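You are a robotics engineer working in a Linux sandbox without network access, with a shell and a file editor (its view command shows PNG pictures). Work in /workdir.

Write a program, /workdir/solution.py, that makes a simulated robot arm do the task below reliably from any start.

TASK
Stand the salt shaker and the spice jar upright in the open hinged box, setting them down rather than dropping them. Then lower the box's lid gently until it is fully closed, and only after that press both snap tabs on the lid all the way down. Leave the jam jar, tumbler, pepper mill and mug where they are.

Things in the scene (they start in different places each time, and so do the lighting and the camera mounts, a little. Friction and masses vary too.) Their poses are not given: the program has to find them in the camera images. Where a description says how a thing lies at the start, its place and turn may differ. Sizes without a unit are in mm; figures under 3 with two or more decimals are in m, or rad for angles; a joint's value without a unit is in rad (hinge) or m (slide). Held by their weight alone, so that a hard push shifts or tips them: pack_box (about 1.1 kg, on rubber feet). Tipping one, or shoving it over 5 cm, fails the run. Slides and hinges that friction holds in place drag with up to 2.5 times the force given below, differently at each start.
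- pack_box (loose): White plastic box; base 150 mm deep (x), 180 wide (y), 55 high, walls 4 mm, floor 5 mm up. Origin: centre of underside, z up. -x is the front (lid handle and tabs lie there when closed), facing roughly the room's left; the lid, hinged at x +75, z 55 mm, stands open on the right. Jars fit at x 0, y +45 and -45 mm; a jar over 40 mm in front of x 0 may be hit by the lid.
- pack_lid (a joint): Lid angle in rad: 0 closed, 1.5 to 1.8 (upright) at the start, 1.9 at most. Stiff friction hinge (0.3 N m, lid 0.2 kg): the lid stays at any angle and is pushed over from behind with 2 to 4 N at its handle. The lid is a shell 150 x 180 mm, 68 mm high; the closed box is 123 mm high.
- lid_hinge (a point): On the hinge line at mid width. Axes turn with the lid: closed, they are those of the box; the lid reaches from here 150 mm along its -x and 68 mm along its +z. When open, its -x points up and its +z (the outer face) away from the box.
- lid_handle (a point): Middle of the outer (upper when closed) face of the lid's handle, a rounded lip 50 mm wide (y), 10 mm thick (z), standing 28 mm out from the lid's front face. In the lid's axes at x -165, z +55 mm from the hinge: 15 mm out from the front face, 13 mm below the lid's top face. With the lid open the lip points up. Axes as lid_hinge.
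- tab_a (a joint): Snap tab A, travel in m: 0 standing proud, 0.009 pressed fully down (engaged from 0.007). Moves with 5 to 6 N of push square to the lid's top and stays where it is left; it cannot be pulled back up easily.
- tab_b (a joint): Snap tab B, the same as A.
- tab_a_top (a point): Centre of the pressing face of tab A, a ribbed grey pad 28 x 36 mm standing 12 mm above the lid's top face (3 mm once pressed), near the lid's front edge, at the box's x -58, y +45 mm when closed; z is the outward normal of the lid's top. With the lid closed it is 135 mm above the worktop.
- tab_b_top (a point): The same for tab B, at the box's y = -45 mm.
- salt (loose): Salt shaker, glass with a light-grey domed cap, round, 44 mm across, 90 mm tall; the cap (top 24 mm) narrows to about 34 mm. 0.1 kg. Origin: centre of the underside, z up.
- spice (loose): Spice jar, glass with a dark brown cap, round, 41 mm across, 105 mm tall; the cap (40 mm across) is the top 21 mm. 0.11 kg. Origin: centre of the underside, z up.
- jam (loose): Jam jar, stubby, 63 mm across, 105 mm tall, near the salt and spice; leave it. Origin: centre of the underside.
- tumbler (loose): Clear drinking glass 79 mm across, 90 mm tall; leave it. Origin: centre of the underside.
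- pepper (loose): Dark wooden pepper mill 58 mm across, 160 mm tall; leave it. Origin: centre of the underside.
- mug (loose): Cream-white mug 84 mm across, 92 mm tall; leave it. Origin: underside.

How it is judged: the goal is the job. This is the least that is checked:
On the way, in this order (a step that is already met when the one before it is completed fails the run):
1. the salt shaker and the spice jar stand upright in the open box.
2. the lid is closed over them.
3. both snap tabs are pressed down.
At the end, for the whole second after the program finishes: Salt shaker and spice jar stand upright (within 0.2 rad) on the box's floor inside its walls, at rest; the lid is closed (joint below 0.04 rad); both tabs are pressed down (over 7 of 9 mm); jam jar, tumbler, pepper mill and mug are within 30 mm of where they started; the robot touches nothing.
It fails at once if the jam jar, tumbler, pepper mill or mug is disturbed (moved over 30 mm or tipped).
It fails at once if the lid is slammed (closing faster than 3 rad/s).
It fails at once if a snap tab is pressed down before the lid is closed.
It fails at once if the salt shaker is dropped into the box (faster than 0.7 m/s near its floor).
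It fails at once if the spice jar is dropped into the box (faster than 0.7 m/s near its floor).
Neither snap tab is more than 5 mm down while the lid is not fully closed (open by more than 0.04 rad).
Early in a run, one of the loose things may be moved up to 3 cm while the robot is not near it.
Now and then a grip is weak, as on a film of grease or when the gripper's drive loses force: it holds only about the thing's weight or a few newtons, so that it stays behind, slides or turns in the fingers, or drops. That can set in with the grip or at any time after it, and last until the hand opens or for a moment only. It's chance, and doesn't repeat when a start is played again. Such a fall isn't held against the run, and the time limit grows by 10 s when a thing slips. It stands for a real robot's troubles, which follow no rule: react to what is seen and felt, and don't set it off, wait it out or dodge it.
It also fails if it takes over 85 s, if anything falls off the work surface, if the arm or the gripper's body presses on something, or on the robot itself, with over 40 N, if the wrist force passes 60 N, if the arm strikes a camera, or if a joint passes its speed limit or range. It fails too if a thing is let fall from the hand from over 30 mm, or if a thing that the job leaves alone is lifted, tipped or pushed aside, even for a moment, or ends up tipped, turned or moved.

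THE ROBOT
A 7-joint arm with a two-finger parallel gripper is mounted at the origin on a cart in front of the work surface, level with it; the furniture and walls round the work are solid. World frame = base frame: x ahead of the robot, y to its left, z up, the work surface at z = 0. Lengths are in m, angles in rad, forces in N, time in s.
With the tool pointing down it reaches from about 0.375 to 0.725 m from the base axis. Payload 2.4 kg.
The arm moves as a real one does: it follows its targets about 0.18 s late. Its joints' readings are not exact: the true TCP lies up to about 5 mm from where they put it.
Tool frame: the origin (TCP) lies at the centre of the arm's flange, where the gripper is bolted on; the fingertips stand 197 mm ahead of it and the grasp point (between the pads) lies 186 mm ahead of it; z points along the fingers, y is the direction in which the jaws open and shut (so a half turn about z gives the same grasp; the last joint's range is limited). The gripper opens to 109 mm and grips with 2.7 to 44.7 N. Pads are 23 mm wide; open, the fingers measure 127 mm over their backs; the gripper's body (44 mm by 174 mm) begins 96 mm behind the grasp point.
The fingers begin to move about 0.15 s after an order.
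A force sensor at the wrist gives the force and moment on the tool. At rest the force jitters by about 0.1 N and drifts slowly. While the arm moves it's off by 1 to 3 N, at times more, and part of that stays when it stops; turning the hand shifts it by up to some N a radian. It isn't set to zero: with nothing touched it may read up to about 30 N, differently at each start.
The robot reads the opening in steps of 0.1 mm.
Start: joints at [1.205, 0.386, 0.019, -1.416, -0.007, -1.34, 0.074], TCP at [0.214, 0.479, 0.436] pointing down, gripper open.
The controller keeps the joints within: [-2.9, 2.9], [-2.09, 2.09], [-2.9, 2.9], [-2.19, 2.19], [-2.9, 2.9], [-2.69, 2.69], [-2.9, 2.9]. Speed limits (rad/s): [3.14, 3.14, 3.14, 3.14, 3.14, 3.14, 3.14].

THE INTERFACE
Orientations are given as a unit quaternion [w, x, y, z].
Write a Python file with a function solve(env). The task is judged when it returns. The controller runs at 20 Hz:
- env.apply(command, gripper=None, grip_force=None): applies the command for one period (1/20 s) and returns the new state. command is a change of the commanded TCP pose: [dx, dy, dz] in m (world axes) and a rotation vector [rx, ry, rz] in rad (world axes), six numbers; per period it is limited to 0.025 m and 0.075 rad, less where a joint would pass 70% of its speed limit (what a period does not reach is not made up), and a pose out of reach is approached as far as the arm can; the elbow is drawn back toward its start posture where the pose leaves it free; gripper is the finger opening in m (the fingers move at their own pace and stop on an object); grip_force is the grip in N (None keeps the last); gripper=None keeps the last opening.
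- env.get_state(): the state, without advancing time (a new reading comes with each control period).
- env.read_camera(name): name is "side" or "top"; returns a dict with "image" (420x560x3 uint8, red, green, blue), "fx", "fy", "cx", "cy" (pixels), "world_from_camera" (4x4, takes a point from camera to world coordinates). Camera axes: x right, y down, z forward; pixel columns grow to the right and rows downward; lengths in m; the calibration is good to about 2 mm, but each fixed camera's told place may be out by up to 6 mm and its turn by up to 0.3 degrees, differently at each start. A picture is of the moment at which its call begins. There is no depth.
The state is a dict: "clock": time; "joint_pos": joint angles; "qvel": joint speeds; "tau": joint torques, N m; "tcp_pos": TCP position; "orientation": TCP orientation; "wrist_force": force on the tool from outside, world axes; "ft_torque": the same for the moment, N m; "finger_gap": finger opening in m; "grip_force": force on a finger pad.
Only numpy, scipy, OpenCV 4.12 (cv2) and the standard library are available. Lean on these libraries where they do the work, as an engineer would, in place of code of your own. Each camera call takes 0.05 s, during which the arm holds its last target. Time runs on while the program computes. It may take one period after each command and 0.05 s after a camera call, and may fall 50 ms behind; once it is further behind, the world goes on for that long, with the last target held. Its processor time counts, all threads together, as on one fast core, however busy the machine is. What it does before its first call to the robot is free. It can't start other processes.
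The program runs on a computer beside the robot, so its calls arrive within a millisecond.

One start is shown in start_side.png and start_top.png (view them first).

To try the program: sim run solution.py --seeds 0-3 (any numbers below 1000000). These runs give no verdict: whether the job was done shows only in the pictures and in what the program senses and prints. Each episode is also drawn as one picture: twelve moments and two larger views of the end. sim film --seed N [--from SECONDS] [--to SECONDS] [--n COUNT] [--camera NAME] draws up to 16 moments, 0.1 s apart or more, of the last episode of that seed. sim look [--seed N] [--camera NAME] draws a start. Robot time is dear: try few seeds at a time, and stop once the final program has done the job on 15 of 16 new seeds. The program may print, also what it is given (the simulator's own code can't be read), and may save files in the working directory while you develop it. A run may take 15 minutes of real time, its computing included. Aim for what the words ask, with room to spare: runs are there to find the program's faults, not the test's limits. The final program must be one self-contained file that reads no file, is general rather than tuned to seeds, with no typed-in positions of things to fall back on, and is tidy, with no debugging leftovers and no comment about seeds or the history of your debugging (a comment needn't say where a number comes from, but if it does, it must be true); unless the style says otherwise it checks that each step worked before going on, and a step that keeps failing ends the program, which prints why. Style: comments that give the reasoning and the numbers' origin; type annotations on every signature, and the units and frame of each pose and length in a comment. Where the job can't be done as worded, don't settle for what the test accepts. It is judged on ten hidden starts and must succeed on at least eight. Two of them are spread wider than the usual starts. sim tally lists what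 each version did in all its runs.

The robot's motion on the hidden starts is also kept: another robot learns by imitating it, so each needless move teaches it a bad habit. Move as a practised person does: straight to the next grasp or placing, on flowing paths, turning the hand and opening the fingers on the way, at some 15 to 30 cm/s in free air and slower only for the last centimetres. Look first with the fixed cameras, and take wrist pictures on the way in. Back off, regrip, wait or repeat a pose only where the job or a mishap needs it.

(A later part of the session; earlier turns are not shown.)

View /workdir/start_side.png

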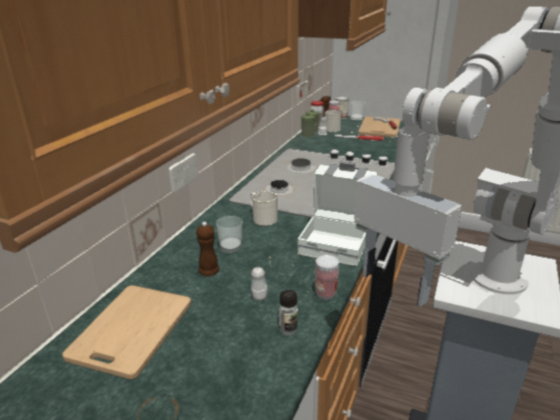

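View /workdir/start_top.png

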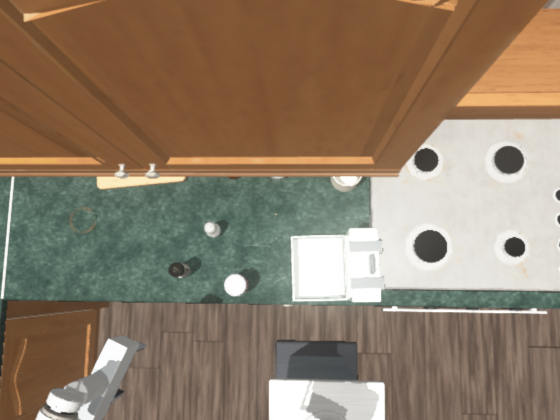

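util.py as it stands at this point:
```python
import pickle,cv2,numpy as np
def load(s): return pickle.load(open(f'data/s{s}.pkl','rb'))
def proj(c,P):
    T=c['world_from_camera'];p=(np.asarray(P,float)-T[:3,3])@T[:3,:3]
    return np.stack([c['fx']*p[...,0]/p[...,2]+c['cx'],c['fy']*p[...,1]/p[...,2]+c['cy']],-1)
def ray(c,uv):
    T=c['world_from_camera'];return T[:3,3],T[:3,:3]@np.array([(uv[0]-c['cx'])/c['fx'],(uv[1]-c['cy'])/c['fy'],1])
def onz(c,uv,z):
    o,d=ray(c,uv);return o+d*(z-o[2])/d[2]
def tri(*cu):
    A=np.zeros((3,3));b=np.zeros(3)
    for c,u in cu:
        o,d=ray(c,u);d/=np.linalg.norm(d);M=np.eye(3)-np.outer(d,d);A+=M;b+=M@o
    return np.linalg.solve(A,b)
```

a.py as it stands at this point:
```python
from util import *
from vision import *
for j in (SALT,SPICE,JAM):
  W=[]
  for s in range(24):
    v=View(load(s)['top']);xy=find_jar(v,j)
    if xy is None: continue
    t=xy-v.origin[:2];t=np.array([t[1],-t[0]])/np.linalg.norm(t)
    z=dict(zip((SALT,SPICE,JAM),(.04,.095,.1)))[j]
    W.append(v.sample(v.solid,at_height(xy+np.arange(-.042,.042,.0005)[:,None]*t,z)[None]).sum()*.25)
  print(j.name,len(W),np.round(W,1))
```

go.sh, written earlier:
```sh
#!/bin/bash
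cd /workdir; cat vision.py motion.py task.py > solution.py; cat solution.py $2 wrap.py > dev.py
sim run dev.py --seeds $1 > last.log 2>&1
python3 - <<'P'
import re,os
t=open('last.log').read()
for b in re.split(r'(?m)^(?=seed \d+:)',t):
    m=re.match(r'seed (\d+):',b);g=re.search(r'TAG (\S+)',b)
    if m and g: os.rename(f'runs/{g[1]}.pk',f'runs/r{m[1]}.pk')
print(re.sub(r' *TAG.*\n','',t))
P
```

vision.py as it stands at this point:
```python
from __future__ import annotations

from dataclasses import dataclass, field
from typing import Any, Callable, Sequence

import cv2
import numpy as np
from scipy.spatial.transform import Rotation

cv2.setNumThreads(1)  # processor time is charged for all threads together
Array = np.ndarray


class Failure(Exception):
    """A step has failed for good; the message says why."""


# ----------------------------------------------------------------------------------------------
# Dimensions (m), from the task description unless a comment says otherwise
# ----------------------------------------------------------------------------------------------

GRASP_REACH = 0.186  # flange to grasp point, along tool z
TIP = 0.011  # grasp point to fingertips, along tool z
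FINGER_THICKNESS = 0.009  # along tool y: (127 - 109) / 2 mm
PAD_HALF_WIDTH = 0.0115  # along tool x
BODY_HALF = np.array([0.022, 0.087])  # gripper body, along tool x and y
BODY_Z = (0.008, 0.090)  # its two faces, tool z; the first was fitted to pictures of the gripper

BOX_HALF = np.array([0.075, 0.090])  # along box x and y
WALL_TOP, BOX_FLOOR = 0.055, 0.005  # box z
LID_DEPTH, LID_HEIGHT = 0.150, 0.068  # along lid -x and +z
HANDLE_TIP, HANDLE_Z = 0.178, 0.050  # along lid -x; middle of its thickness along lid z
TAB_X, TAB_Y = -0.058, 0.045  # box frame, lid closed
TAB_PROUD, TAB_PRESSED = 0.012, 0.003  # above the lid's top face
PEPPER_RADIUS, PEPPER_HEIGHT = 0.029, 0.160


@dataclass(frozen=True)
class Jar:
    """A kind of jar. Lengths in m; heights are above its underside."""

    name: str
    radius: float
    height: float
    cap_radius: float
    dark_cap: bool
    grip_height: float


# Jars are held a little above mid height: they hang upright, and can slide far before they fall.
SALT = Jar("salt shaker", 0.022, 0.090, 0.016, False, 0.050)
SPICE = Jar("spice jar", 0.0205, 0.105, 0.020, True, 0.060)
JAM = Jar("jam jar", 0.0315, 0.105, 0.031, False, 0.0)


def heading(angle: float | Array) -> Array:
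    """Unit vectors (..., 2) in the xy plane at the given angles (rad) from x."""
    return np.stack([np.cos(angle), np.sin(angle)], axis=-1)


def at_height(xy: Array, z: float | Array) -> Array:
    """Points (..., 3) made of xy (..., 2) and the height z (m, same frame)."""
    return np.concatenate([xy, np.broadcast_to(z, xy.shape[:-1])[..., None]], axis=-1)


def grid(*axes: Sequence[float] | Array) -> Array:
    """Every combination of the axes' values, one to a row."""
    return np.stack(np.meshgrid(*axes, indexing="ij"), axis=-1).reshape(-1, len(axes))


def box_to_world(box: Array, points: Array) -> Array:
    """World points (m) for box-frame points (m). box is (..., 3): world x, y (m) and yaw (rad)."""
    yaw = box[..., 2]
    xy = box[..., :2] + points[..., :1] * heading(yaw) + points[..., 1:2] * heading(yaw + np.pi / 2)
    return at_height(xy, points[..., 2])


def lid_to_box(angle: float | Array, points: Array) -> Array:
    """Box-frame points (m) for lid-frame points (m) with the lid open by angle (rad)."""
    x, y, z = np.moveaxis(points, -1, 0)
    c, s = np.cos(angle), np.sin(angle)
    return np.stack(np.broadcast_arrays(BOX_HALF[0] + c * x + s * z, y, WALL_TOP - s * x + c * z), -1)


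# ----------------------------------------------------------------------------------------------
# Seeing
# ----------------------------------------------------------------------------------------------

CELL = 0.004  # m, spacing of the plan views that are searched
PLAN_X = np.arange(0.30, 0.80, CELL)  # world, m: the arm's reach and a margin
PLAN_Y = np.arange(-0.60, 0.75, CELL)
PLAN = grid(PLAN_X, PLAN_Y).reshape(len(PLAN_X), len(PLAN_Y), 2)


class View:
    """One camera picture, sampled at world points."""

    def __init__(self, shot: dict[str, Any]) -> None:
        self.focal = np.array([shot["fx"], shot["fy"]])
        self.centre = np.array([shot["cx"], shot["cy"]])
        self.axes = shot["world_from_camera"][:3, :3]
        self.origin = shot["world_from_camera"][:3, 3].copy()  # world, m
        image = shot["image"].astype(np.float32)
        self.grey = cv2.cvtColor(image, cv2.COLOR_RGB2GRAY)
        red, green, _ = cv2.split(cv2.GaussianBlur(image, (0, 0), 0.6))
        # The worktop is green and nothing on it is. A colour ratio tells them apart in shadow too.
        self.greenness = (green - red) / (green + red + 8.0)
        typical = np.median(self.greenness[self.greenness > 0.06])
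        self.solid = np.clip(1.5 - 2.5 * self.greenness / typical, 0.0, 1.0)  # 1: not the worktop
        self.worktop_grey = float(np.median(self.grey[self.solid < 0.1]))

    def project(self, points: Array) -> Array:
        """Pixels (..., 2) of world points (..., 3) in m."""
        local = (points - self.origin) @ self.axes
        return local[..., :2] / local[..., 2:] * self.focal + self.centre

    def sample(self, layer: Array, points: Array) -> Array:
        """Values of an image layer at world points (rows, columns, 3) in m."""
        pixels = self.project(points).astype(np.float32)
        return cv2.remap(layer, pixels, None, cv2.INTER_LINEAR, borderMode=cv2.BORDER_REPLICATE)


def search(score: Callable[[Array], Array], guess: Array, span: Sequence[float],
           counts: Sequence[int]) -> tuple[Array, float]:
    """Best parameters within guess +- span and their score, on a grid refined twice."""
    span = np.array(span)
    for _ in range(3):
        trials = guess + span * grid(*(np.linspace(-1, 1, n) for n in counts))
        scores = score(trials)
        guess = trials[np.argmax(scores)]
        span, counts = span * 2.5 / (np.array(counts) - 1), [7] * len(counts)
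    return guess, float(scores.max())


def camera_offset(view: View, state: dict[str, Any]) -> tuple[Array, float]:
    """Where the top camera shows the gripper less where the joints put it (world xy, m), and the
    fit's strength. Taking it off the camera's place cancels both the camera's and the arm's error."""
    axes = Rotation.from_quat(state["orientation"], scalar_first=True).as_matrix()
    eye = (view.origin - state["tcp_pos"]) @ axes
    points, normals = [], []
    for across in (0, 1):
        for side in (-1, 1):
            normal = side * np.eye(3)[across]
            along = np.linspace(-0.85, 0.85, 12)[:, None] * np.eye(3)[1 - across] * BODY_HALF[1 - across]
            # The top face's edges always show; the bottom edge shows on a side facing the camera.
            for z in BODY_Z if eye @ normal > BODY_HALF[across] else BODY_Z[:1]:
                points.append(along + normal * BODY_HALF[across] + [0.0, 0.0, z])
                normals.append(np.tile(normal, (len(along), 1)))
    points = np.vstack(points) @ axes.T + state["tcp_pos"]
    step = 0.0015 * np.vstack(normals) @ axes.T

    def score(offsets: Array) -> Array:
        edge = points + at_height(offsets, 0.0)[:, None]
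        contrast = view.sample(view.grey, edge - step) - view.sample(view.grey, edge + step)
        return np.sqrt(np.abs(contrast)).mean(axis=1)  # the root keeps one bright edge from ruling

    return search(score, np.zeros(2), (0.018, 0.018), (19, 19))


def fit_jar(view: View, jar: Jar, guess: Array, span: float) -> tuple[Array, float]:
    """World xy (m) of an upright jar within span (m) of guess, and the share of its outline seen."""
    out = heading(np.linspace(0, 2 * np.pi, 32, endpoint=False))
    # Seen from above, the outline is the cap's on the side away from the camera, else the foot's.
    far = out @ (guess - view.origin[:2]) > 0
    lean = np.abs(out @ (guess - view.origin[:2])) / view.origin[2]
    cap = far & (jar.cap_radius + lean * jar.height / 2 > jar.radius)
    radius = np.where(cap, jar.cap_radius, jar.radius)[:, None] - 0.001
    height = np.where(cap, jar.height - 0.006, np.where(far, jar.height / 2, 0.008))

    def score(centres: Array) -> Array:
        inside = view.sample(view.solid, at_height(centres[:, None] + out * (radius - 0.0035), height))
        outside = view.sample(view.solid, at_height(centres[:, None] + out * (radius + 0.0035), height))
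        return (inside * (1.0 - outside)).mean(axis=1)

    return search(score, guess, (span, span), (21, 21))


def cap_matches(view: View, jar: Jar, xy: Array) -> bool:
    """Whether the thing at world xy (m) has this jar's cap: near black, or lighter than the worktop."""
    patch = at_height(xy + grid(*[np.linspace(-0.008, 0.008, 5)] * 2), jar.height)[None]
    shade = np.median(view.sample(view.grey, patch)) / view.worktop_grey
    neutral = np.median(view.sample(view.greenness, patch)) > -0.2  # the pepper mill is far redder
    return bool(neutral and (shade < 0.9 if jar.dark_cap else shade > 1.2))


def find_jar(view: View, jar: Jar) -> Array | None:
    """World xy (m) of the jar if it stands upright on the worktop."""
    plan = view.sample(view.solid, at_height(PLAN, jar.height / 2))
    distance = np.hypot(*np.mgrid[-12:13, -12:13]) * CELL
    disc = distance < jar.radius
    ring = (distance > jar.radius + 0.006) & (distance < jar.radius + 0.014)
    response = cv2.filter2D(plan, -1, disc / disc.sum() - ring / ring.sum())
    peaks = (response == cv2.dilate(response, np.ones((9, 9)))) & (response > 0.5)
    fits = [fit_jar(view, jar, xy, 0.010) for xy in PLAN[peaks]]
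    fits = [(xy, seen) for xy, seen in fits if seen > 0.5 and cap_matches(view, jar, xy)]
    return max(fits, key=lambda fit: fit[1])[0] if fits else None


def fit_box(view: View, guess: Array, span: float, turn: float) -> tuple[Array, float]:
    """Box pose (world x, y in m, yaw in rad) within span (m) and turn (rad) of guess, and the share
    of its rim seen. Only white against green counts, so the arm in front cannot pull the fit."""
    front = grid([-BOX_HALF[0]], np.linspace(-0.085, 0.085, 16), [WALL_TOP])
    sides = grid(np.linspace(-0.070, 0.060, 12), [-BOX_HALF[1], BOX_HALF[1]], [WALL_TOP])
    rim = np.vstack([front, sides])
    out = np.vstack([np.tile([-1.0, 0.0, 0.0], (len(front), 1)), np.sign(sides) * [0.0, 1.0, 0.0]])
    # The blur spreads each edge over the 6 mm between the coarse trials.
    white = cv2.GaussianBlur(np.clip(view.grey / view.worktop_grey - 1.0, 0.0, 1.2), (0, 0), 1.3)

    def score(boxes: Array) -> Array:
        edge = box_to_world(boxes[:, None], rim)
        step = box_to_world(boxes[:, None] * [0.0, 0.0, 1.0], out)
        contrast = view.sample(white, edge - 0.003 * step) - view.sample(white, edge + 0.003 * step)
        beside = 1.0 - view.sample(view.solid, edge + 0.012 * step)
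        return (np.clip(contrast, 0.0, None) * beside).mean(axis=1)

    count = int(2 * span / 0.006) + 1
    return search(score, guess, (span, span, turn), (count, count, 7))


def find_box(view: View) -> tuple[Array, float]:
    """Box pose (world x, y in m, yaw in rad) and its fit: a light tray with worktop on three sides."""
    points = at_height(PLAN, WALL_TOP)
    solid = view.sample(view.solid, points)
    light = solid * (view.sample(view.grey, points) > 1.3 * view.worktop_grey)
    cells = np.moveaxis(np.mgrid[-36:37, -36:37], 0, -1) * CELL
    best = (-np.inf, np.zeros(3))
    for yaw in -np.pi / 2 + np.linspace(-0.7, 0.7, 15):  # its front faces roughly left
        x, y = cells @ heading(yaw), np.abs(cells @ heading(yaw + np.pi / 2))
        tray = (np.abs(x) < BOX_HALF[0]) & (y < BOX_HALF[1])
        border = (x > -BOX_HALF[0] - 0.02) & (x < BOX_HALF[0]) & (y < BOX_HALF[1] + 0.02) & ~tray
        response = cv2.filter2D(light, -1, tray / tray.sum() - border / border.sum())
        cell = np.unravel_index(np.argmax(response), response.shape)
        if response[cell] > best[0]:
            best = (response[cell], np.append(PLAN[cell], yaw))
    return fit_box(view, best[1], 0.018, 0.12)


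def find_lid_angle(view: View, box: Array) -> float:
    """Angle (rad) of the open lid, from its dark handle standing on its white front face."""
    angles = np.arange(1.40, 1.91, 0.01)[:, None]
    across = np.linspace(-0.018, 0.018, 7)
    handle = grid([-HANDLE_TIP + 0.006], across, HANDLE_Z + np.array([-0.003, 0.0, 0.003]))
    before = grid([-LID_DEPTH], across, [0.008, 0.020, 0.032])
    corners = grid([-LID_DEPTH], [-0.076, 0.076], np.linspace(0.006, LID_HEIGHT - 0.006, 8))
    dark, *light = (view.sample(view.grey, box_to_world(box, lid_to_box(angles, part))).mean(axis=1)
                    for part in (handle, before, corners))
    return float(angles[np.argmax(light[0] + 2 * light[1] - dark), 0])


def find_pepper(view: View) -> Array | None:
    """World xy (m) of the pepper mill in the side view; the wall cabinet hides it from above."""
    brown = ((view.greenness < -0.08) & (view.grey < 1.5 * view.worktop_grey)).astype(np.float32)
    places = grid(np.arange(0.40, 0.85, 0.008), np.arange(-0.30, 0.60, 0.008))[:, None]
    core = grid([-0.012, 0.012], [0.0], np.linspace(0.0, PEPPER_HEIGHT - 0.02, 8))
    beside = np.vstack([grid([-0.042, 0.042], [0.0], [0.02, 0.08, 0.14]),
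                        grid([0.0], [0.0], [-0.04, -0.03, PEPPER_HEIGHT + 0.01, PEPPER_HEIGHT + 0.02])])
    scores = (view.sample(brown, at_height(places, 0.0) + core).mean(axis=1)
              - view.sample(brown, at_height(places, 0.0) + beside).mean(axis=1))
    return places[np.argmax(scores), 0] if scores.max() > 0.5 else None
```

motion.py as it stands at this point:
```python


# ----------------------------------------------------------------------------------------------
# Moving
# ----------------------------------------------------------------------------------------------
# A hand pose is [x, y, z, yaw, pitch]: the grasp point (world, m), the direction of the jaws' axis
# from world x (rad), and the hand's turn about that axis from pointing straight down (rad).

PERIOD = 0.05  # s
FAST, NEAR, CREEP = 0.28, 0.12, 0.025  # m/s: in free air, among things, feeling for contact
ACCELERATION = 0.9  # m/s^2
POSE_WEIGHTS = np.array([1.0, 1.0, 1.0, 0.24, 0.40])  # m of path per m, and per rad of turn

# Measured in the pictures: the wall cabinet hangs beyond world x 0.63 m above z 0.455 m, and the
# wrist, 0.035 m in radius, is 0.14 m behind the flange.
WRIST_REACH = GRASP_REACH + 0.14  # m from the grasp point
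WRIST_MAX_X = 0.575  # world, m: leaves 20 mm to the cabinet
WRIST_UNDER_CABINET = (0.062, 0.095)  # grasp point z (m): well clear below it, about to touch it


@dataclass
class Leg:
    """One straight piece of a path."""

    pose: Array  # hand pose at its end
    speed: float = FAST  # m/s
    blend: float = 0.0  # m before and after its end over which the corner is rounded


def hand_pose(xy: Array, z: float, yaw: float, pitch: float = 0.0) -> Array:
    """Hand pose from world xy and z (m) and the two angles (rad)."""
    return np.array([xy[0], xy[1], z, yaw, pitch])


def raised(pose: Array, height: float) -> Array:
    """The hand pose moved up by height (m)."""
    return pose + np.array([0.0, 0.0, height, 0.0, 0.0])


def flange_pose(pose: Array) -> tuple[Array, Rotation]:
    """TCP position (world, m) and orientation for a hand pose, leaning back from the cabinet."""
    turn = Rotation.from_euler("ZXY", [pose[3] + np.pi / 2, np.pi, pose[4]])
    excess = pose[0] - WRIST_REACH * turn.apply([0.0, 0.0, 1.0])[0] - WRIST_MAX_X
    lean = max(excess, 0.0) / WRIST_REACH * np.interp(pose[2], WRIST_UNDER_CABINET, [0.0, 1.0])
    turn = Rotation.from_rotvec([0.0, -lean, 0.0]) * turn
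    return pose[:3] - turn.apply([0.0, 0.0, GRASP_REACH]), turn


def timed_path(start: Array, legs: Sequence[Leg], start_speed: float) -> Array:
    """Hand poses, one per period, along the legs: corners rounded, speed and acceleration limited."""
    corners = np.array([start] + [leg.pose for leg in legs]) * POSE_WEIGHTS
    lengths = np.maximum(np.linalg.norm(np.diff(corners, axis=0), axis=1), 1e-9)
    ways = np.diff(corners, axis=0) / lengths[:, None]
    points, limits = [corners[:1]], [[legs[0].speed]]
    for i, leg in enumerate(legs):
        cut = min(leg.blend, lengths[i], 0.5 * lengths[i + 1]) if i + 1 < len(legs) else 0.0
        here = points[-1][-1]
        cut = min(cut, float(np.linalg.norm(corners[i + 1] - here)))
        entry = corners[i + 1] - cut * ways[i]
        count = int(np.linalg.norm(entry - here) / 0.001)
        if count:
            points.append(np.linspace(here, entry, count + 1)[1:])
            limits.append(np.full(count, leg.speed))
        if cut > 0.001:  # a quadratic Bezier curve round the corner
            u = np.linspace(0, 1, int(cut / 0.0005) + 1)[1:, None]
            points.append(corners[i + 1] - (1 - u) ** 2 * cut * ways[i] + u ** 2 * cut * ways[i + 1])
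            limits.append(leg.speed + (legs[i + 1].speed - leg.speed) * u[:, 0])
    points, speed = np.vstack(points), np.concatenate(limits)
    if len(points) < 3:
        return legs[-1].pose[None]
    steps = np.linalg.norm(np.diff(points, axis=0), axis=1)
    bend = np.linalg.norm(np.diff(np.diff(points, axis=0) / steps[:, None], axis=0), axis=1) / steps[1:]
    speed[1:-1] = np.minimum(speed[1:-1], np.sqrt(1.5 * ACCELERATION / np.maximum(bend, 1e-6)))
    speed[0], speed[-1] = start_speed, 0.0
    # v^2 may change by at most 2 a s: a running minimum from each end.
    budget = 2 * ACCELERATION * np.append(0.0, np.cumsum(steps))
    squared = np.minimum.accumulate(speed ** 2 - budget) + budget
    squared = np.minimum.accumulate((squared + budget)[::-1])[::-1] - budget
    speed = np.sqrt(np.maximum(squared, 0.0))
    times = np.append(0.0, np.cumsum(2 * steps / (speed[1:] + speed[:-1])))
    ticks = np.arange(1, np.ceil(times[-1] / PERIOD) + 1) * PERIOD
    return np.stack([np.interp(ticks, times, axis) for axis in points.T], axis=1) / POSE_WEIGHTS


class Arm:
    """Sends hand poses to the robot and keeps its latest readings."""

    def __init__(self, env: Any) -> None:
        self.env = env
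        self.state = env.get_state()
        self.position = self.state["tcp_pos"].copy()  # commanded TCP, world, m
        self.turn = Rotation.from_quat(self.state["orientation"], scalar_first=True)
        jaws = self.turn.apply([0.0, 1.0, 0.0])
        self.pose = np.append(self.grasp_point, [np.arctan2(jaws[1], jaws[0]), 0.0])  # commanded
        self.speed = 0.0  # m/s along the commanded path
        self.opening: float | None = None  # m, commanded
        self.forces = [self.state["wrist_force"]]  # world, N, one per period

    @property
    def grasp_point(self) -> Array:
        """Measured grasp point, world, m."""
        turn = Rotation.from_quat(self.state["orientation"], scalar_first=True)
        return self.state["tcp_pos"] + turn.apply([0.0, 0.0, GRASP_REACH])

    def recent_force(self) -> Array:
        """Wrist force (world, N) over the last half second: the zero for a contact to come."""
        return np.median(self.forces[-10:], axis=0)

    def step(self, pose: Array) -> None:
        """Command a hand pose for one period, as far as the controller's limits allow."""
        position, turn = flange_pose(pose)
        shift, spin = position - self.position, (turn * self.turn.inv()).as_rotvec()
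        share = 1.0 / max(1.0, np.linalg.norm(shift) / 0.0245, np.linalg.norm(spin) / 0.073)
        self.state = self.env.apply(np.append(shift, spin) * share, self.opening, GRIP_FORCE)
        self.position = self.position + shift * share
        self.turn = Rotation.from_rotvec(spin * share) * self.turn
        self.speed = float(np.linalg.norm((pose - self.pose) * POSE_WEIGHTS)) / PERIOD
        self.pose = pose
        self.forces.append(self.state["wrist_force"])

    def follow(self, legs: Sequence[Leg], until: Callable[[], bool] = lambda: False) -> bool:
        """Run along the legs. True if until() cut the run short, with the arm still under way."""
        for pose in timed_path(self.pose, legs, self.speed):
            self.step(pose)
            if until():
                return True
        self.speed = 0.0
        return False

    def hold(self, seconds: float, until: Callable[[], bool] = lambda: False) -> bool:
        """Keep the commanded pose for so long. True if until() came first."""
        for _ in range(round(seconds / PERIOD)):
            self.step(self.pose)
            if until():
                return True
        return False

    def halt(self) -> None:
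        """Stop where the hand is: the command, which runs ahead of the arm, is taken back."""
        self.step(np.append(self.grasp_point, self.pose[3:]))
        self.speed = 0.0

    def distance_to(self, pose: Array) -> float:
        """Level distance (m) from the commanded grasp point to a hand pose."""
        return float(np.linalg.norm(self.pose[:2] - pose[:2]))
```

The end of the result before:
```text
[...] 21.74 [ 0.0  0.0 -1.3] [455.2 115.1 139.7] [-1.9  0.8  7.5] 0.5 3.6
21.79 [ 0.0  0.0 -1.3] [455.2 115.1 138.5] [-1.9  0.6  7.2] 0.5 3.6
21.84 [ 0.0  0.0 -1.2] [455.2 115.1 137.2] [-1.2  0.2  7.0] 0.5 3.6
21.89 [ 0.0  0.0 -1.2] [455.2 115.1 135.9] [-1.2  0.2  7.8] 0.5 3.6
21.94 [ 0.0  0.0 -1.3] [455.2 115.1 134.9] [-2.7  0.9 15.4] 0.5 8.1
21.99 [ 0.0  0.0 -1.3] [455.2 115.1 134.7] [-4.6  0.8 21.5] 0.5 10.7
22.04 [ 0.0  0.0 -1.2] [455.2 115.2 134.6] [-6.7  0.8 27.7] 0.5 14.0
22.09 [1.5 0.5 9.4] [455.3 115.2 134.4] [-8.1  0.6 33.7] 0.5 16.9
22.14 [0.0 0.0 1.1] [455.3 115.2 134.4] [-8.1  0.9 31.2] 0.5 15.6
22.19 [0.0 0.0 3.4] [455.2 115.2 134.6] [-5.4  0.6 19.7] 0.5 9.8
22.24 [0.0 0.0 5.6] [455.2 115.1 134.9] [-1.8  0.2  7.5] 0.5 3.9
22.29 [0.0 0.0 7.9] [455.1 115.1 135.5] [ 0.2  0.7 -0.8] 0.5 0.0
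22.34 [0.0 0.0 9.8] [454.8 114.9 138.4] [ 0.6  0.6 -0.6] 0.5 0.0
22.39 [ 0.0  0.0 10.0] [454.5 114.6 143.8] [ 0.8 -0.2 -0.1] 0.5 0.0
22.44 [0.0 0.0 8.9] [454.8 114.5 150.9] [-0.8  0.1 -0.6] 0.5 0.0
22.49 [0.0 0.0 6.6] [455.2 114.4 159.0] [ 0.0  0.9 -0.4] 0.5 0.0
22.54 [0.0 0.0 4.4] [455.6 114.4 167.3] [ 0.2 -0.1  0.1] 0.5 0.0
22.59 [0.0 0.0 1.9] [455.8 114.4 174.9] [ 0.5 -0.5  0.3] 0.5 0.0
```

```bash
cd /workdir; cat > a.py <<'E'
from util import *
log,pics=pickle.load(open('runs/r2.pk','rb'))
ims=[cv2.resize(d['image'][190:330,170:380,::-1],None,fx=3,fy=3,interpolation=cv2.INTER_CUBIC) for n,s,d in pics if n=='top'][1:7]
cv2.imwrite('z.png',np.vstack([np.hstack(ims[:3]),np.hstack(ims[3:])]))
E
python3 a.py; sim film --seed 2 --from 12.4 --to 18 --n 12 --camera side
```

View /workdir/z.png

```text
picture: /workdir/pics/part_0_2.png
```

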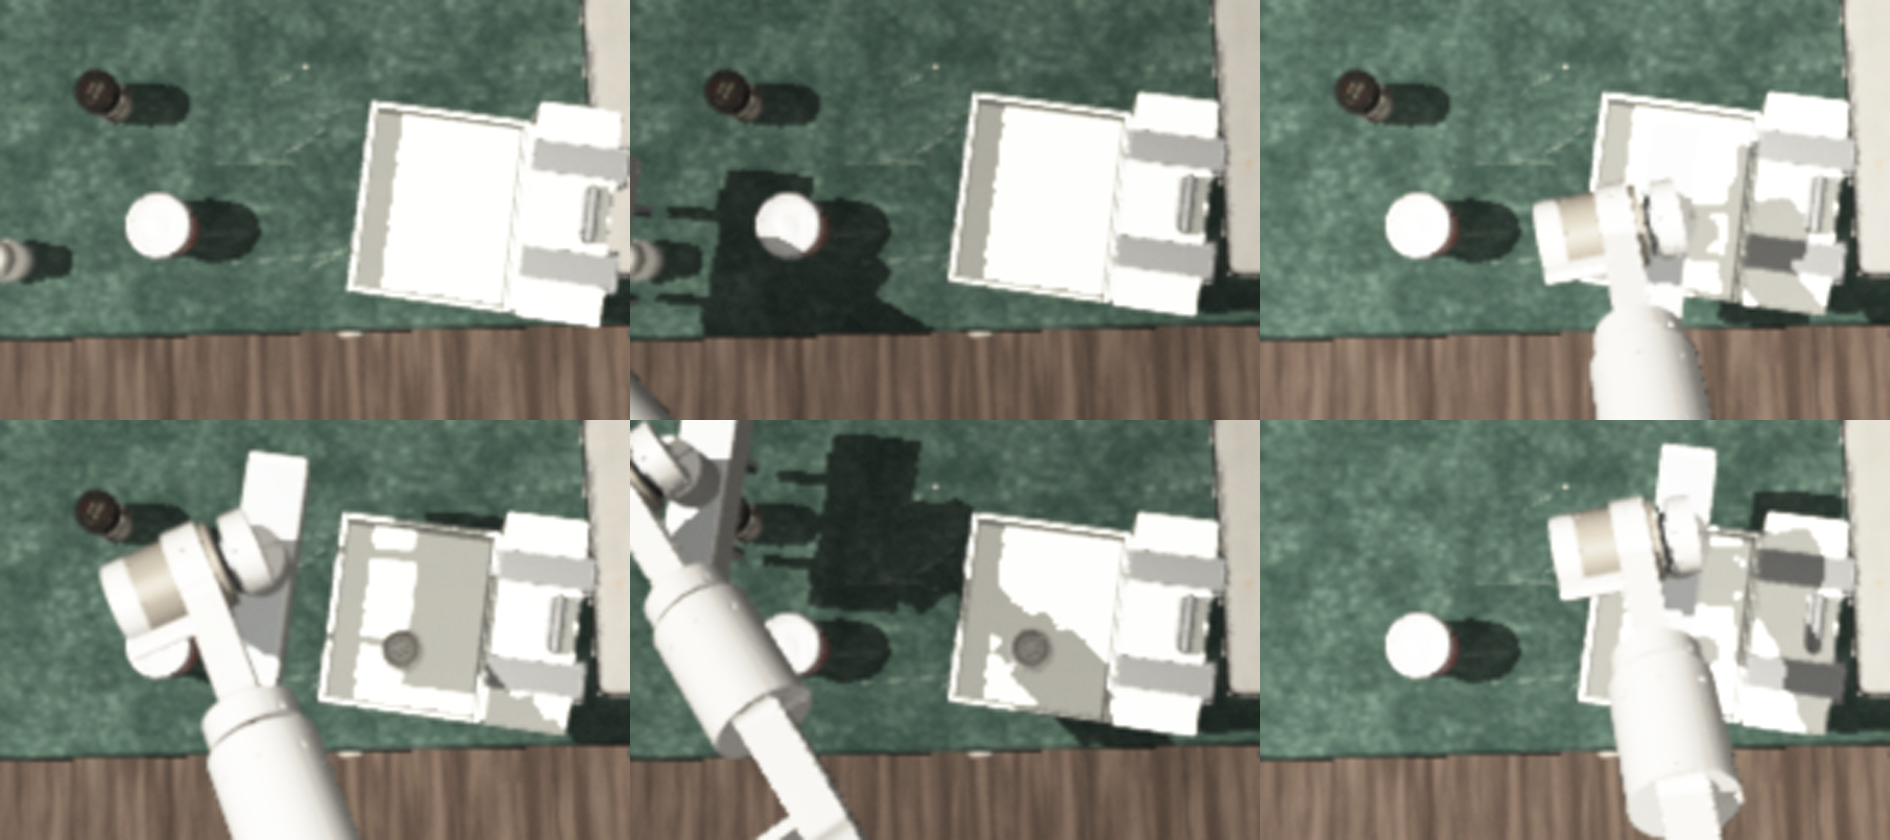

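```bash
cd /workdir; python3 - <<'E'
s=open('vision.py').read()
s=s.replace("from dataclasses import dataclass, field","from dataclasses import dataclass")
s=s.replace('''        self.solid = np.clip(1.5 - 2.5 * self.greenness / typical, 0.0, 1.0)  # 1: not the worktop
        self.worktop_grey = float(np.median(self.grey[self.solid < 0.1]))
''','''        self.bare = np.clip(2.5 * self.greenness / typical - 0.5, 0.0, 1.0)  # 1: worktop
        self.solid = 1.0 - self.bare  # 1: something else
        self.worktop_grey = float(np.median(self.grey[self.bare > 0.9]))
''')
s=s.replace('''

def search(''','''
    def hide_arm(self, state: dict[str, Any]) -> None:
        """Mark the arm as neither worktop nor thing, so that no part of it is taken for a jar."""
        tcp = state["tcp_pos"]
        turn = Rotation.from_quat(state["orientation"], scalar_first=True)
        body = tcp + turn.apply(grid(*np.outer(BODY_HALF + 0.005, [-1, 1]), BODY_Z))
        wrist = tcp - turn.apply([0.0, 0.0, WRIST_LENGTH])
        outward = heading(np.arctan2(wrist[1], wrist[0]))
        motor = wrist + [-0.08 * outward[1], 0.08 * outward[0], 0.0]  # sticks out to the left
        forearm = wrist + np.append(-0.35 * outward, 0.15)
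        arm = np.zeros(self.grey.shape, np.uint8)
        cv2.fillConvexPoly(arm, cv2.convexHull(self.project(body).round().astype(np.int32)), 1)
        width = round(0.08 * self.focal[0] / np.linalg.norm(wrist - self.origin))
        for end in (tcp, motor, forearm):
            cv2.polylines(arm, [self.project(np.array([wrist, end])).round().astype(np.int32)], False, 1, width)
        self.bare[arm > 0] = self.solid[arm > 0] = 0.0


def search(''',1)
s=s.replace("outside = view.sample(view.solid,","outside = view.sample(view.bare,").replace("inside * (1.0 - outside)","inside * outside")
s=s.replace("beside = 1.0 - view.sample(view.solid,","beside = view.sample(view.bare,")
s=s.replace("(shade < 0.9 if jar.dark_cap else shade > 1.2)","(shade < 0.95) == jar.dark_cap")
s=s.replace("TIP = 0.011 ","WRIST_LENGTH = 0.14  # flange back to the wrist's axis, measured in the pictures\nTIP = 0.011 ",1)
s=s.replace("""    plan = view.sample(view.solid, at_height(PLAN, jar.height / 2))
""","""    plan = 1.0 - view.sample(view.bare, at_height(PLAN, jar.height / 2))
""")
s=s.replace("seen > 0.5 and cap","seen > 0.65 and cap")
s=s.replace('''and the share
    of its rim seen. Only''','''and the fit's
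    strength, about 0.55 in full view. Only''')
s=s.replace("so the arm in front cannot pull the fit.","so the arm cannot pull the fit.")
s+='''

class Scene:
    """Where things are, in the world frame as the arm's joints measure it."""

    def __init__(self, env: Any) -> None:
        self.env = env
        self.offset: Array | None = None  # the top camera's error, world xy, m
        view = self.look()
        self.pepper = find_pepper(View(env.read_camera("side")))  # world xy, m
        self.box, strength = find_box(view)  # world x, y (m) and yaw (rad)
        if strength < 0.2:
            raise Failure("the box is not to be seen")
        self.lid_angle = find_lid_angle(view, self.box)  # rad
        found = {jar: find_jar(view, jar) for jar in (SALT, SPICE, JAM)}
        self.standing = {jar: xy for jar, xy in found.items() if xy is not None}  # world xy, m
        self.packed: dict[Jar, Array] = {}  # box-frame xy, m
        for jar in (SALT, SPICE):
            if jar not in self.standing:
                raise Failure(f"the {jar.name} is not to be seen")
        # Whatever else covers the worktop (tumbler, mug ...) matters only as something to keep off.
        clutter = PLAN[view.sample(view.solid, at_height(PLAN, 0.05)) > 0.9]
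        for jar, xy in self.standing.items():
            clutter = clutter[np.linalg.norm(clutter - xy, axis=1) > jar.radius + 0.02]
        self.clutter = clutter[self.distance_from_box(clutter) > 0.015]  # world xy, m

    def distance_from_box(self, xy: Array) -> Array:
        """Level distance (m) of world points xy (..., 2) from the box's base; 0 inside it."""
        return rectangle_distance(xy, self.box[:2], self.box[2], BOX_HALF)

    def look(self) -> View:
        """A top picture, corrected by where it shows the gripper."""
        state = self.env.get_state()
        view = View(self.env.read_camera("top"))
        offset, strength = camera_offset(view, state)
        if self.offset is None:
            self.offset = offset
        elif strength > 4.6 and np.linalg.norm(offset - self.offset) < 0.008:
            # Over the white box the gripper's outline is lost, and the fit is weak or far off.
            self.offset = self.offset + 0.6 * (offset - self.offset)
        view.origin[:2] -= self.offset
        view.hide_arm(state)
        return view

    def update(self) -> View:
        """Follow the things that are in view: any of them may have been moved by up to 3 cm."""
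        view = self.look()
        box, strength = fit_box(view, self.box, 0.036, 0.12)
        if strength > 0.42:
            self.box = box
        for jar, before in self.standing.items():
            xy, seen = fit_jar(view, jar, before, 0.036)
            if seen > 0.45:
                self.standing[jar] = xy
        return view
'''
s=s.replace('''def box_to_world(''','''def rectangle_distance(xy: Array, centre: Array, yaw: float | Array, half: Array) -> Array:
    """Distance (m) of points xy from a rectangle with half sides `half` turned by yaw; 0 inside."""
    local = np.stack([((xy - centre) * heading(yaw + turn)).sum(axis=-1) for turn in (0, np.pi / 2)], -1)
    return np.linalg.norm(np.maximum(np.abs(local) - half, 0.0), axis=-1)


def box_to_world(''',1)
open('vision.py','w').write(s)

s=open('motion.py').read()
s=s.replace('''# Measured in the pictures: the wall cabinet hangs beyond world x 0.63 m above z 0.455 m, and the
# wrist, 0.035 m in radius, is 0.14 m behind the flange.
WRIST_REACH = GRASP_REACH + 0.14  # m from the grasp point''','''# Measured in the pictures: the wall cabinet hangs beyond world x 0.63 m above z 0.455 m, and the
# wrist is 0.035 m in radius.
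WRIST_REACH = GRASP_REACH + WRIST_LENGTH  # m from the grasp point''')
s=s.replace('''is rounded
''','''is rounded
    opening: float | None = None  # m, ordered as it begins
    contact: float | None = None  # N of wrist force that end the path on this leg
''',1)
s=s.replace('''start_speed: float) -> Array:
    """Hand poses, one per period, along the legs: corners rounded, speed and acceleration limited."""''','''start_speed: float) -> list[tuple[Array, Leg]]:
    """A hand pose and its leg for each period: corners rounded, speed and acceleration limited."""''')
s=s.replace("    points, limits = [corners[:1]], [[legs[0].speed]]\n","    points, limits, ends = [corners[:1]], [[legs[0].speed]], []\n")
s=s.replace('''    points, speed = np.vstack(points), np.concatenate(limits)
    if len(points) < 3:
        return legs[-1].pose[None]''','''        ends.append(sum(map(len, points)) - 1)
    points, speed = np.vstack(points), np.concatenate(limits)
    if len(points) < 3:
        return [(legs[-1].pose, legs[-1])]''')
s=s.replace('''    return np.stack([np.interp(ticks, times, axis) for axis in points.T], axis=1) / POSE_WEIGHTS''','''    poses = np.stack([np.interp(ticks, times, axis) for axis in points.T], axis=1) / POSE_WEIGHTS
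    return [(pose, legs[i]) for pose, i in zip(poses, np.searchsorted(times[ends[:-1]], ticks))]''')
a=s.index("    def follow(");b=s.index("    def distance_to")
s=s[:a]+'''    def follow(self, legs: Sequence[Leg], until: Callable[[], bool] = lambda: False) -> Outcome:
        """Run along the legs, to their end, to a contact, or until until() says so."""
        path = timed_path(self.pose, legs, self.speed)
        if legs[-1].contact is not None:
            path += path[-1:] * 3  # the arm is 0.18 s late, and so is the contact
        limit = None
        for pose, leg in path:
            if leg.opening is not None:
                self.opening = leg.opening
            if leg.contact != limit:
                limit, self.zero = leg.contact, np.median(self.forces[-8:], axis=0)
            self.step(pose)
            if limit is not None and np.linalg.norm(self.push) > limit:
                return Outcome.CONTACT
            if until():
                return Outcome.INTERRUPTED
        self.speed = 0.0
        return Outcome.ARRIVED

    def run_ahead(self, legs: Sequence[Leg]) -> None:
        """Send two periods' travel at once, so that the arm flows on through a camera call."""
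        pose, _ = timed_path(self.pose, legs, self.speed)[:2][-1]
        self.step(pose)
        self.speed /= 2

    def hold(self, seconds: float, until: Callable[[], bool] = lambda: False) -> bool:
        """Keep the commanded pose for so long. True if until() came first."""
        for _ in range(round(seconds / PERIOD)):
            self.step(self.pose)
            if until():
                return True
        return False

    def ease_off(self) -> None:
        """Stop pressing down: the command, which runs ahead of the arm, comes back to its height."""
        self.step(raised(self.pose, max(self.grasp_point[2] - self.pose[2], 0.0)))
        self.speed = 0.0

'''+s[b:]
a=s.index("    def recent_force");b=s.index("    def step(")
s=s[:a]+'''    @property
    def push(self) -> Array:
        """Force on the tool (world, N) that has arisen since the watch for a contact began."""
        return self.state["wrist_force"] - self.zero

'''+s[b:]
s=s.replace('''one per period

    @prop''','''one per period
        self.zero = self.forces[0]  # world, N; the sensor drifts, so it is zeroed before each contact

    @prop''')
s=s.replace("        self.forces = [","        self.grip = GRIP  # N, commanded\n        self.forces = [",1).replace("self.opening, GRIP_FORCE","self.opening, self.grip")
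s=s.replace("POSE_WEIGHTS = np","GRIP, FIRM_GRIP = 18.0, 40.0  # N: for a jar of 1 N, and for one that has begun to slide\nPOSE_WEIGHTS = np",1)
s=s.replace('''@dataclass
class Leg''','''class Outcome(Enum):
    """How a path ended."""

    ARRIVED = auto()
    CONTACT = auto()
    INTERRUPTED = auto()


@dataclass
class Leg''')
open('motion.py','w').write(s)
s=open('vision.py').read().replace("from typing","from enum import Enum, auto\nfrom typing");open('vision.py','w').write(s)
E
cat > task.py <<'E'


# ----------------------------------------------------------------------------------------------
# The job
# ----------------------------------------------------------------------------------------------

ATTEMPTS = 4  # at each jar
APPROACH_OPENING = 0.074  # m: 15 mm to spare on each side of a jar
OVER_JARS = 0.160  # grasp point z (m) at which the fingertips clear the jars by 40 mm
CARRY_CLEARANCE = 0.040  # m under a carried jar: it can slide nearly so far before the jaws show it
# Box frame, m. The jaws lie along the box's y, where the gripper's body clears the open lid; this
# spacing shares the room evenly between the outer finger and the wall and the inner one and a jar.
SLOT_X, SLOT_Y = -0.005, 0.037
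# The lid is pushed between its tabs, 22 mm in from its front edge: nearly the handle's leverage,
# on a face far too large to miss.
PUSH_RADIUS = 0.128  # m along lid -x
BUMP = 8.0  # N: an unplanned contact, well above the 3 N that the sensor is off by in motion


class Mishap(Exception):
    """A try at a jar went wrong in a way that another try may put right."""


class Job:
    """Packs the two jars, closes the lid and presses its tabs."""

    def __init__(self, env: Any) -> None:
        self.arm = Arm(env)
        self.lookout = self.arm.pose.copy()  # at its start the arm hides none of the worktop
        self.scene = Scene(env)

    def run(self) -> None:
        """Do the whole job."""
        standing = self.scene.standing
        # The jar farther from the box comes first, so that its distance is travelled only once.
        jars = sorted((SALT, SPICE), key=lambda jar: -self.scene.distance_from_box(standing[jar]))
        outer = max(jars, key=lambda jar: standing[jar][0])
        for jar in jars:
            self.pack(jar, np.array([SLOT_X, SLOT_Y if jar is outer else -SLOT_Y]))
        lid_top = self.close_lid()
        for y in (-TAB_Y, TAB_Y):
            self.press_tab(y, lid_top)
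        self.arm.follow([Leg(raised(self.arm.pose, 0.06))])
        self.arm.hold(0.2)

    def box_pose(self, point: Array | Sequence[float]) -> Array:
        """Hand pose with the grasp point at a box-frame point (m) and the jaws along the box's y."""
        x, y, z = box_to_world(self.scene.box, np.asarray(point))
        return np.array([x, y, z, self.scene.box[2] + np.pi / 2, 0.0])

    def way_up(self, height: float = OVER_JARS) -> list[Leg]:
        """The leg that takes the fingers straight up to world z height (m), if they are below it."""
        rise = height - self.arm.pose[2]
        return [Leg(raised(self.arm.pose, rise), 0.22, 0.035)] if rise > 0.002 else []

    # ---- jars

    def pack(self, jar: Jar, slot: Array) -> None:
        """Stand the jar at slot (box-frame xy, m), trying again after a mishap."""
        for _ in range(ATTEMPTS):
            try:
                self.reach(jar)
                self.grasp(jar)
                self.carry(jar, slot)
                return
            except Mishap as mishap:
                print(f"{jar.name}: {mishap}")
                self.find_again(jar)
        raise Failure(f"the {jar.name} could not be put into the box in {ATTEMPTS} tries")

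    def grasp_pose(self, jar: Jar) -> Array:
        """Hand pose on the jar, turned from the yaw it is set down with only as its neighbours demand."""
        scene, xy = self.scene, self.scene.standing[jar]
        turns = np.arange(-1.6, 1.25, 0.05)  # rad; the last joint's range ends soon after the upper end
        yaws = scene.box[2] + np.pi / 2 + turns[:, None]
        jaws = np.array([APPROACH_OPENING / 2 + FINGER_THICKNESS, PAD_HALF_WIDTH])
        tips = xy + np.stack([a * jaws[0] * heading(yaws[:, 0]) + b * jaws[1] * heading(yaws[:, 0] + np.pi / 2)
                              for a in (-1, 1) for b in (-1, 1)], axis=1)
        gaps = [scene.distance_from_box(tips)]
        gaps += [rectangle_distance(other_xy, xy, yaws, jaws) - other.radius
                 for other, other_xy in scene.standing.items() if other is not jar]
        # Clutter nearer to the robot than the jar is only the floor beyond the worktop's edge.
        near = (np.linalg.norm(scene.clutter - xy, axis=1) < 0.08) & (scene.clutter[:, 0] > xy[0])
        gaps.append(rectangle_distance(scene.clutter[near], xy, yaws, jaws))
        if scene.pepper is not None:  # tall enough to meet the gripper's body; known to about 15 mm
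            gaps.append(rectangle_distance(scene.pepper, xy, yaws, BODY_HALF[::-1]) - PEPPER_RADIUS - 0.015)
        room = np.hstack(gaps).min(axis=1).clip(max=0.022)
        return hand_pose(xy, jar.grip_height, yaws[np.argmax(room - 0.003 * np.abs(turns)), 0])

    def reach(self, jar: Jar) -> None:
        """Bring the open fingers round the jar, looking again on the way in."""
        arm = self.arm

        def legs(rise: bool) -> list[Leg]:
            goal = self.grasp_pose(jar)
            over = hand_pose(goal, OVER_JARS, goal[3])
            return (self.way_up() if rise else []) + [
                Leg(over, FAST, 0.035, APPROACH_OPENING),
                Leg(raised(goal, 0.015), 0.16, contact=BUMP), Leg(goal, NEAR, contact=BUMP)]

        def closer_than(distance: float) -> Callable[[], bool]:
            return lambda: arm.distance_to(self.scene.standing[jar]) < distance and arm.pose[2] > OVER_JARS - 0.003

        arm.grip = GRIP
        # One look while the jar is sure to be in view, and a last one before the descent begins.
        for distance in (0.17, 0.07):
            if arm.distance_to(self.scene.standing[jar]) > distance:
                arm.follow(legs(rise=arm.pose[2] < OVER_JARS - 0.01), closer_than(distance))
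                arm.run_ahead(legs(rise=False))
                self.scene.update()
        if arm.follow(legs(rise=arm.pose[2] < OVER_JARS - 0.01)) is Outcome.CONTACT:
            arm.ease_off()
            raise Mishap("a finger met something on the way down")

    def grasp(self, jar: Jar) -> None:
        """Close on the jar; a grip that does not build up is opened and taken again."""
        arm = self.arm
        for _ in range(ATTEMPTS):
            arm.opening = 0.0
            arm.hold(PERIOD)
            self.scene.update()  # while the fingers close
            firm = arm.hold(0.9, lambda: arm.state["grip_force"] > 0.7 * GRIP)
            if not 0.030 < arm.state["finger_gap"] < 2 * jar.radius + 0.004:
                raise Mishap("the fingers did not close on it")
            if firm:
                return
            print(f"{jar.name}: weak grip, gripping again")
            self.release()
        raise Failure(f"the gripper gives no force on the {jar.name}")

    def release(self) -> None:
        """Open the jaws just enough to clear a jar (6 mm a side), as room in the box is tight."""
        arm = self.arm
        arm.opening = 0.056
        arm.ease_off()
        if not arm.hold(1.5, lambda: arm.state["finger_gap"] > arm.opening - 0.007):
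            raise Failure("the fingers do not open")

    def carry_height(self, start: Array, goal: Array) -> float:
        """World z (m) for a jar's underside between two world xy (m): as low as the way allows."""
        scene = self.scene
        others = list(scene.standing.items())
        others += [(jar, self.box_pose(np.append(xy, 0.0))[:2]) for jar, xy in scene.packed.items()]
        way = np.linspace(start, goal, 40)
        tops = [jar.height for jar, xy in others if np.linalg.norm(way - xy, axis=1).min() < jar.radius + 0.048]
        return max([WALL_TOP] + tops) + CARRY_CLEARANCE

    def carry(self, jar: Jar, slot: Array) -> None:
        """Lift the gripped jar, take it to slot (box-frame xy, m) and set it down by feel."""
        arm, scene = self.arm, self.scene
        source, width = arm.pose.copy(), arm.state["finger_gap"]
        held_at = arm.grasp_point[2]  # m above the jar's underside, the arm's own height error included
        del scene.standing[jar]
        goal = self.box_pose(np.append(slot, held_at + BOX_FLOOR))
        height = held_at + self.carry_height(source[:2], goal[:2])

        def lost() -> bool:
            return arm.state["finger_gap"] < 0.020

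        def slipping() -> bool:  # both jars narrow toward the top, so the jaws close on a sliding one
            return abs(arm.state["finger_gap"] - width) > 0.0006 or arm.state["grip_force"] < 0.4 * GRIP

        def over(level: float) -> Leg:
            return Leg(hand_pose(goal, level, goal[3]), FAST, 0.045, contact=BUMP)

        outcome = arm.follow(self.way_up(height) + [
            over(height), Leg(raised(goal, 0.035), 0.18, contact=BUMP), Leg(raised(goal, 0.008), 0.09, contact=BUMP),
            Leg(raised(goal, -0.010), CREEP, contact=3.5)], slipping)
        if outcome is Outcome.INTERRUPTED and not lost():
            arm.grip = FIRM_GRIP
            if arm.distance_to(source) < 0.03:
                self.lower(source, lost)
                scene.standing[jar] = source[:2]
                raise Mishap("it slid in the fingers as it was lifted")
            print(f"{jar.name}: sliding in the fingers, gripping harder")
            outcome = self.lower(goal, lost, [over(height + 0.015)] if arm.distance_to(goal) > 0.03 else [])
        if lost():
            raise Mishap("it slipped out of the fingers")
        # Resting on the wall or on the other jar, it would stand 50 mm or more above the floor.
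        if arm.distance_to(goal) > 0.01 or arm.grasp_point[2] > goal[2] + 0.045:
            raise Failure(f"the {jar.name} met something before the box's floor")
        print('set', outcome, arm.state['clock'], width, arm.state['finger_gap'], arm.grasp_point - goal[:3])
        self.release()
        scene.packed[jar] = slot

    def lower(self, goal: Array, lost: Callable[[], bool], before: Sequence[Leg] = ()) -> Outcome:
        """Set down at hand pose goal a jar that has slid, and so may touch up to 50 mm early."""
        arm = self.arm
        above = raised(goal, min(0.055, max(arm.pose[2] - goal[2], 0.0)))
        return arm.follow([*before, Leg(above, 0.2, 0.01, contact=BUMP),
                           Leg(raised(goal, -0.010), 0.06, contact=4.5)], lost)

    def find_again(self, jar: Jar) -> None:
        """Let go, get clear and find where the jar has got to."""
        arm, scene = self.arm, self.scene
        self.release()
        scene.standing.pop(jar, None)
        arm.follow(self.way_up() + [Leg(self.lookout)])
        arm.hold(0.3)
        xy = find_jar(scene.update(), jar)
        if xy is None:
            raise Failure(f"the {jar.name} is no longer standing on the worktop")
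        scene.standing[jar] = xy

    # ---- lid

    def push_pose(self, angle: float) -> Array:
        """Hand pose whose fingertips' front edge lies on the lid's top with the lid at angle (rad)."""
        on_lid = lid_to_box(angle, np.array([-PUSH_RADIUS, 0.0, LID_HEIGHT]))
        return self.box_pose(on_lid + [PAD_HALF_WIDTH, 0.0, TIP])

    def close_lid(self) -> float:
        """Go over the lid and push it shut along its arc. Returns its top's world z (m) as felt."""
        arm, start = self.arm, self.scene.lid_angle + 0.15  # about 20 mm behind the lid
        behind, shut = self.push_pose(start), self.push_pose(0.0)
        over = WALL_TOP + HANDLE_TIP + 0.025 + TIP  # the fingertips clear the handle by 25 mm
        legs = self.way_up() + [Leg(self.box_pose([0.025, 0.0, over]), FAST, 0.04, opening=0.0),
                                Leg(hand_pose(behind, over, behind[3]), FAST, 0.035),
                                Leg(behind, 0.18, 0.012)]
        # 0.14 m/s turns the lid at 1 rad/s; it is met at half of that and lands at 0.2 rad/s. The
        # hinge takes at most 0.75 N m, 6 N here, so 16 N is a hard stop.
        for angle in np.linspace(start, 0.09, 22)[1:]:
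            speed = 0.07 if angle > start - 0.25 or angle < 0.15 else 0.14
            legs.append(Leg(self.push_pose(angle), speed, 0.005, contact=16.0))
        legs += [Leg(shut, CREEP, contact=16.0), Leg(raised(shut, -0.012), CREEP, contact=16.0)]
        outcome = arm.follow(legs)
        top = arm.grasp_point[2] - TIP
        arm.ease_off()
        error = top - (WALL_TOP + LID_HEIGHT)
        print('lid', outcome, arm.state['clock'], arm.grasp_point - shut[:3])
        if outcome is not Outcome.CONTACT or abs(error) > 0.008:  # the arm's own error is up to 5 mm
            self.arm.follow([Leg(raised(arm.pose, 0.05), NEAR)])
            raise Failure(f"the lid did not close: the push ended {1000 * error:+.0f} mm from its shut height")
        return float(top)

    def press_tab(self, y: float, lid_top: float) -> None:
        """Press the tab at box y (m) home; lid_top is the closed lid's world z (m) as felt."""
        arm = self.arm
        proud = self.box_pose([TAB_X, y, lid_top + TAB_PROUD + TIP])
        hop = proud[2] + 0.016
        felt_at = []  # fingertip heights above the lid (m) while the tab pushes back

        def home() -> bool:  # a tab drags with at most 15 N, so 18 N near the bottom is its stop
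            if arm.push[2] > 3.5 and arm.distance_to(proud) < 0.001:
                felt_at.append(arm.grasp_point[2] - TIP - lid_top)
            return bool(felt_at) and arm.push[2] > 18.0 and felt_at[-1] < TAB_PRESSED + 0.0012

        arm.follow([Leg(hand_pose(arm.pose, hop, proud[3]), 0.15, 0.012), Leg(hand_pose(proud, hop, proud[3]), 0.18, 0.012),
                    Leg(raised(proud, 0.002), 0.08, contact=32.0), Leg(raised(proud, -0.024), CREEP, contact=32.0)], home)
        arm.ease_off()
        print('tab', arm.state['clock'], felt_at[0], felt_at[-1], arm.push)
        if not felt_at or max(felt_at) < 0.007 or felt_at[-1] > TAB_PRESSED + 0.002:
            arm.follow([Leg(raised(arm.pose, 0.05), NEAR)])
            raise Failure(f"the tab at y = {1000 * y:+.0f} mm was not felt to go all the way down")


def solve(env: Any) -> None:
    """Entry point: do the job, or say why it could not be done."""
    try:
        Job(env).run()
        print("Done: both jars packed, lid closed, both tabs pressed.")
    except Failure as failure:
        print(f"Stopped: {failure}.")
E
cat > dbg.py <<'E'

_upd = Scene.update
def _u(self):
    b=self.box.copy(); st=dict(self.standing); v=_upd(self)
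    mv={j.name[:4]:((self.standing[j]-x)*1e3).round() for j,x in st.items() if np.abs(self.standing[j]-x).max()>.005}
    if np.abs(self.box-b)[:2].max()>.005 or abs(self.box-b)[2]>.03: mv['box']=((self.box-b)*1e3).round()
    if mv: print('moved',round(self.env.get_state()['clock'],2),mv)
    return v
Scene.update=_u
E
./go.sh 0,1,3,6,20,21 dbg.py
```

```text
seed 0: ran (28.82 s, 0.27 s of it while the program computed)
  peaks (forces smoothed over 0.04 s; joint_speed as a share of its limit): {'wrist_N': 31.2, 'joint_speed': 0.29}
  printed:
    set Outcome.CONTACT 6.5167 0.0365 0.03625 [ 0.0014  0.0001 -0.0003]
    spice jar: it slid in the fingers as it was lifted
    set Outcome.CONTACT 17.8667 0.0405 0.0405 [ 0.0014  0.0001 -0.0005]
    lid Outcome.CONTACT 23.2167 [ 0.0024  0.0006 -0.0023]
    tab 24.7667 0.01188814731378414 0.002985976585708622 [-7.5537  1.4777 29.258 ]
    tab 26.6167 0.011846974376903643 0.0025752823587276985 [-5.4206  0.1348 26.7819]
    Done: both jars packed, lid closed, both tabs pressed.
seed 1: ran (21.86 s, 0.26 s of it while the program computed)
  peaks (forces smoothed over 0.04 s; joint_speed as a share of its limit): {'wrist_N': 27.55, 'joint_speed': 0.28}
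  printed:
    set Outcome.CONTACT 5.8583 0.0405 0.0405 [ 0.0014 -0.     -0.0003]
    set Outcome.CONTACT 10.8083 0.031625 0.031625 [ 0.0014  0.0003 -0.001 ]
    lid Outcome.CONTACT 16.2583 [ 0.0006  0.0037 -0.0025]
    tab 17.8083 0.012097243801898652 0.003125419682171865 [-6.9448  0.685  27.925 ]
    tab 19.6583 0.011837993971329883 0.0026227619275060177 [-5.3371 -1.5355 26.4327]
    Done: both jars packed, lid closed, both tabs pressed.
seed 3: ran (23.39 s, 0.29 s of it while the program computed)
  peaks (forces smoothed over 0.04 s; joint_speed as a share of its limit): {'wrist_N': 27.74, 'joint_speed': 0.31}
  printed:
    set Outcome.CONTACT 6.3417 0.0405 0.0405 [0.0014 0.0002 0.    ]
    moved 7.79 {'salt': array([-19.,   2.])}
    set Outcome.CONTACT 12.4417 0.037 0.03675 [ 0.0014 -0.0002 -0.0002]
    lid Outcome.CONTACT 17.7917 [ 0.0005  0.0067 -0.0022]
    tab 19.3417 0.012016633685826075 0.0029552326389632733 [-7.5201  0.572  28.6455]
    tab 21.1917 0.011808328787522623 0.002504578594658302 [-4.6013  0.2462 26.441 ]
    Done: both jars packed, lid closed, both tabs pressed.
seed 6: ran (23.19 s, 0.29 s of it while the program computed)
  peaks (forces smoothed over 0.04 s; joint_speed as a share of its limit): {'wrist_N': 27.28, 'joint_speed': 0.38}
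  printed:
    set Outcome.CONTACT 6.3417 0.0365 0.036125 [ 0.0014  0.0002 -0.0003]
    set Outcome.CONTACT 12.3417 0.040375 0.0405 [ 0.0014 -0.     -0.0003]
    lid Outcome.CONTACT 17.5917 [ 0.0012  0.0054 -0.0025]
    tab 19.1417 0.011657359576339746 0.0029340662105799553 [-8.0098  1.4799 27.7032]
    tab 20.9917 0.011912380608537651 0.00260487185683958 [-5.0079 -0.5068 23.7863]
    Done: both jars packed, lid closed, both tabs pressed.
seed 20: ran (17.86 s, 0.21 s of it while the program computed)
  peaks (forces smoothed over 0.04 s; joint_speed as a share of its limit): {'wrist_N': 19.06, 'joint_speed': 0.33}
  printed:
    set Outcome.CONTACT 6.2583 0.037 0.03675 [ 0.0013  0.0002 -0.0002]
    moved 8.06 {'box': array([-20.,  -7.,   0.])}
    set Outcome.CONTACT 12.1583 0.0405 0.0405 [ 0.0014 -0.0001 -0.0001]
    lid Outcome.CONTACT 15.8083 [ 0.0028 -0.0717  0.0655]
    Stopped: the lid did not close: the push ended +67 mm from its shut height.
seed 21: ran (23.17 s, 0.22 s of it while the program computed)
  peaks (forces smoothed over 0.04 s; joint_speed as a share of its limit): {'wrist_N': 29.13, 'joint_speed': 0.29}
  printed:
    set Outcome.CONTACT 6.0667 0.0405 0.0405 [ 0.0014  0.0003 -0.0004]
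    set Outcome.CONTACT 12.4167 0.037 0.036875 [ 0.0014  0.0006 -0.0006]
    lid Outcome.CONTACT 17.5667 [ 0.0019  0.0045 -0.0023]
    tab 19.1167 0.011517720605483048 0.002847895783885279 [-6.824   2.0078 29.7895]
    tab 20.9667 0.011756184256471361 0.0025025948486301075 [-5.5111 -0.383  25.0443]
    Done: both jars packed, lid closed, both tabs pressed.
seed 0 drawn, picture: /workdir/pics/film_35_0.png
seed 1 drawn, picture: /workdir/pics/film_35_1.png
seed 3 drawn, picture: /workdir/pics/film_35_3.png
seed 6 drawn, picture: /workdir/pics/film_35_6.png
seed 20 drawn, picture: /workdir/pics/film_35_20.png
seed 21 drawn, picture: /workdir/pics/film_35_21.png
6 run
```

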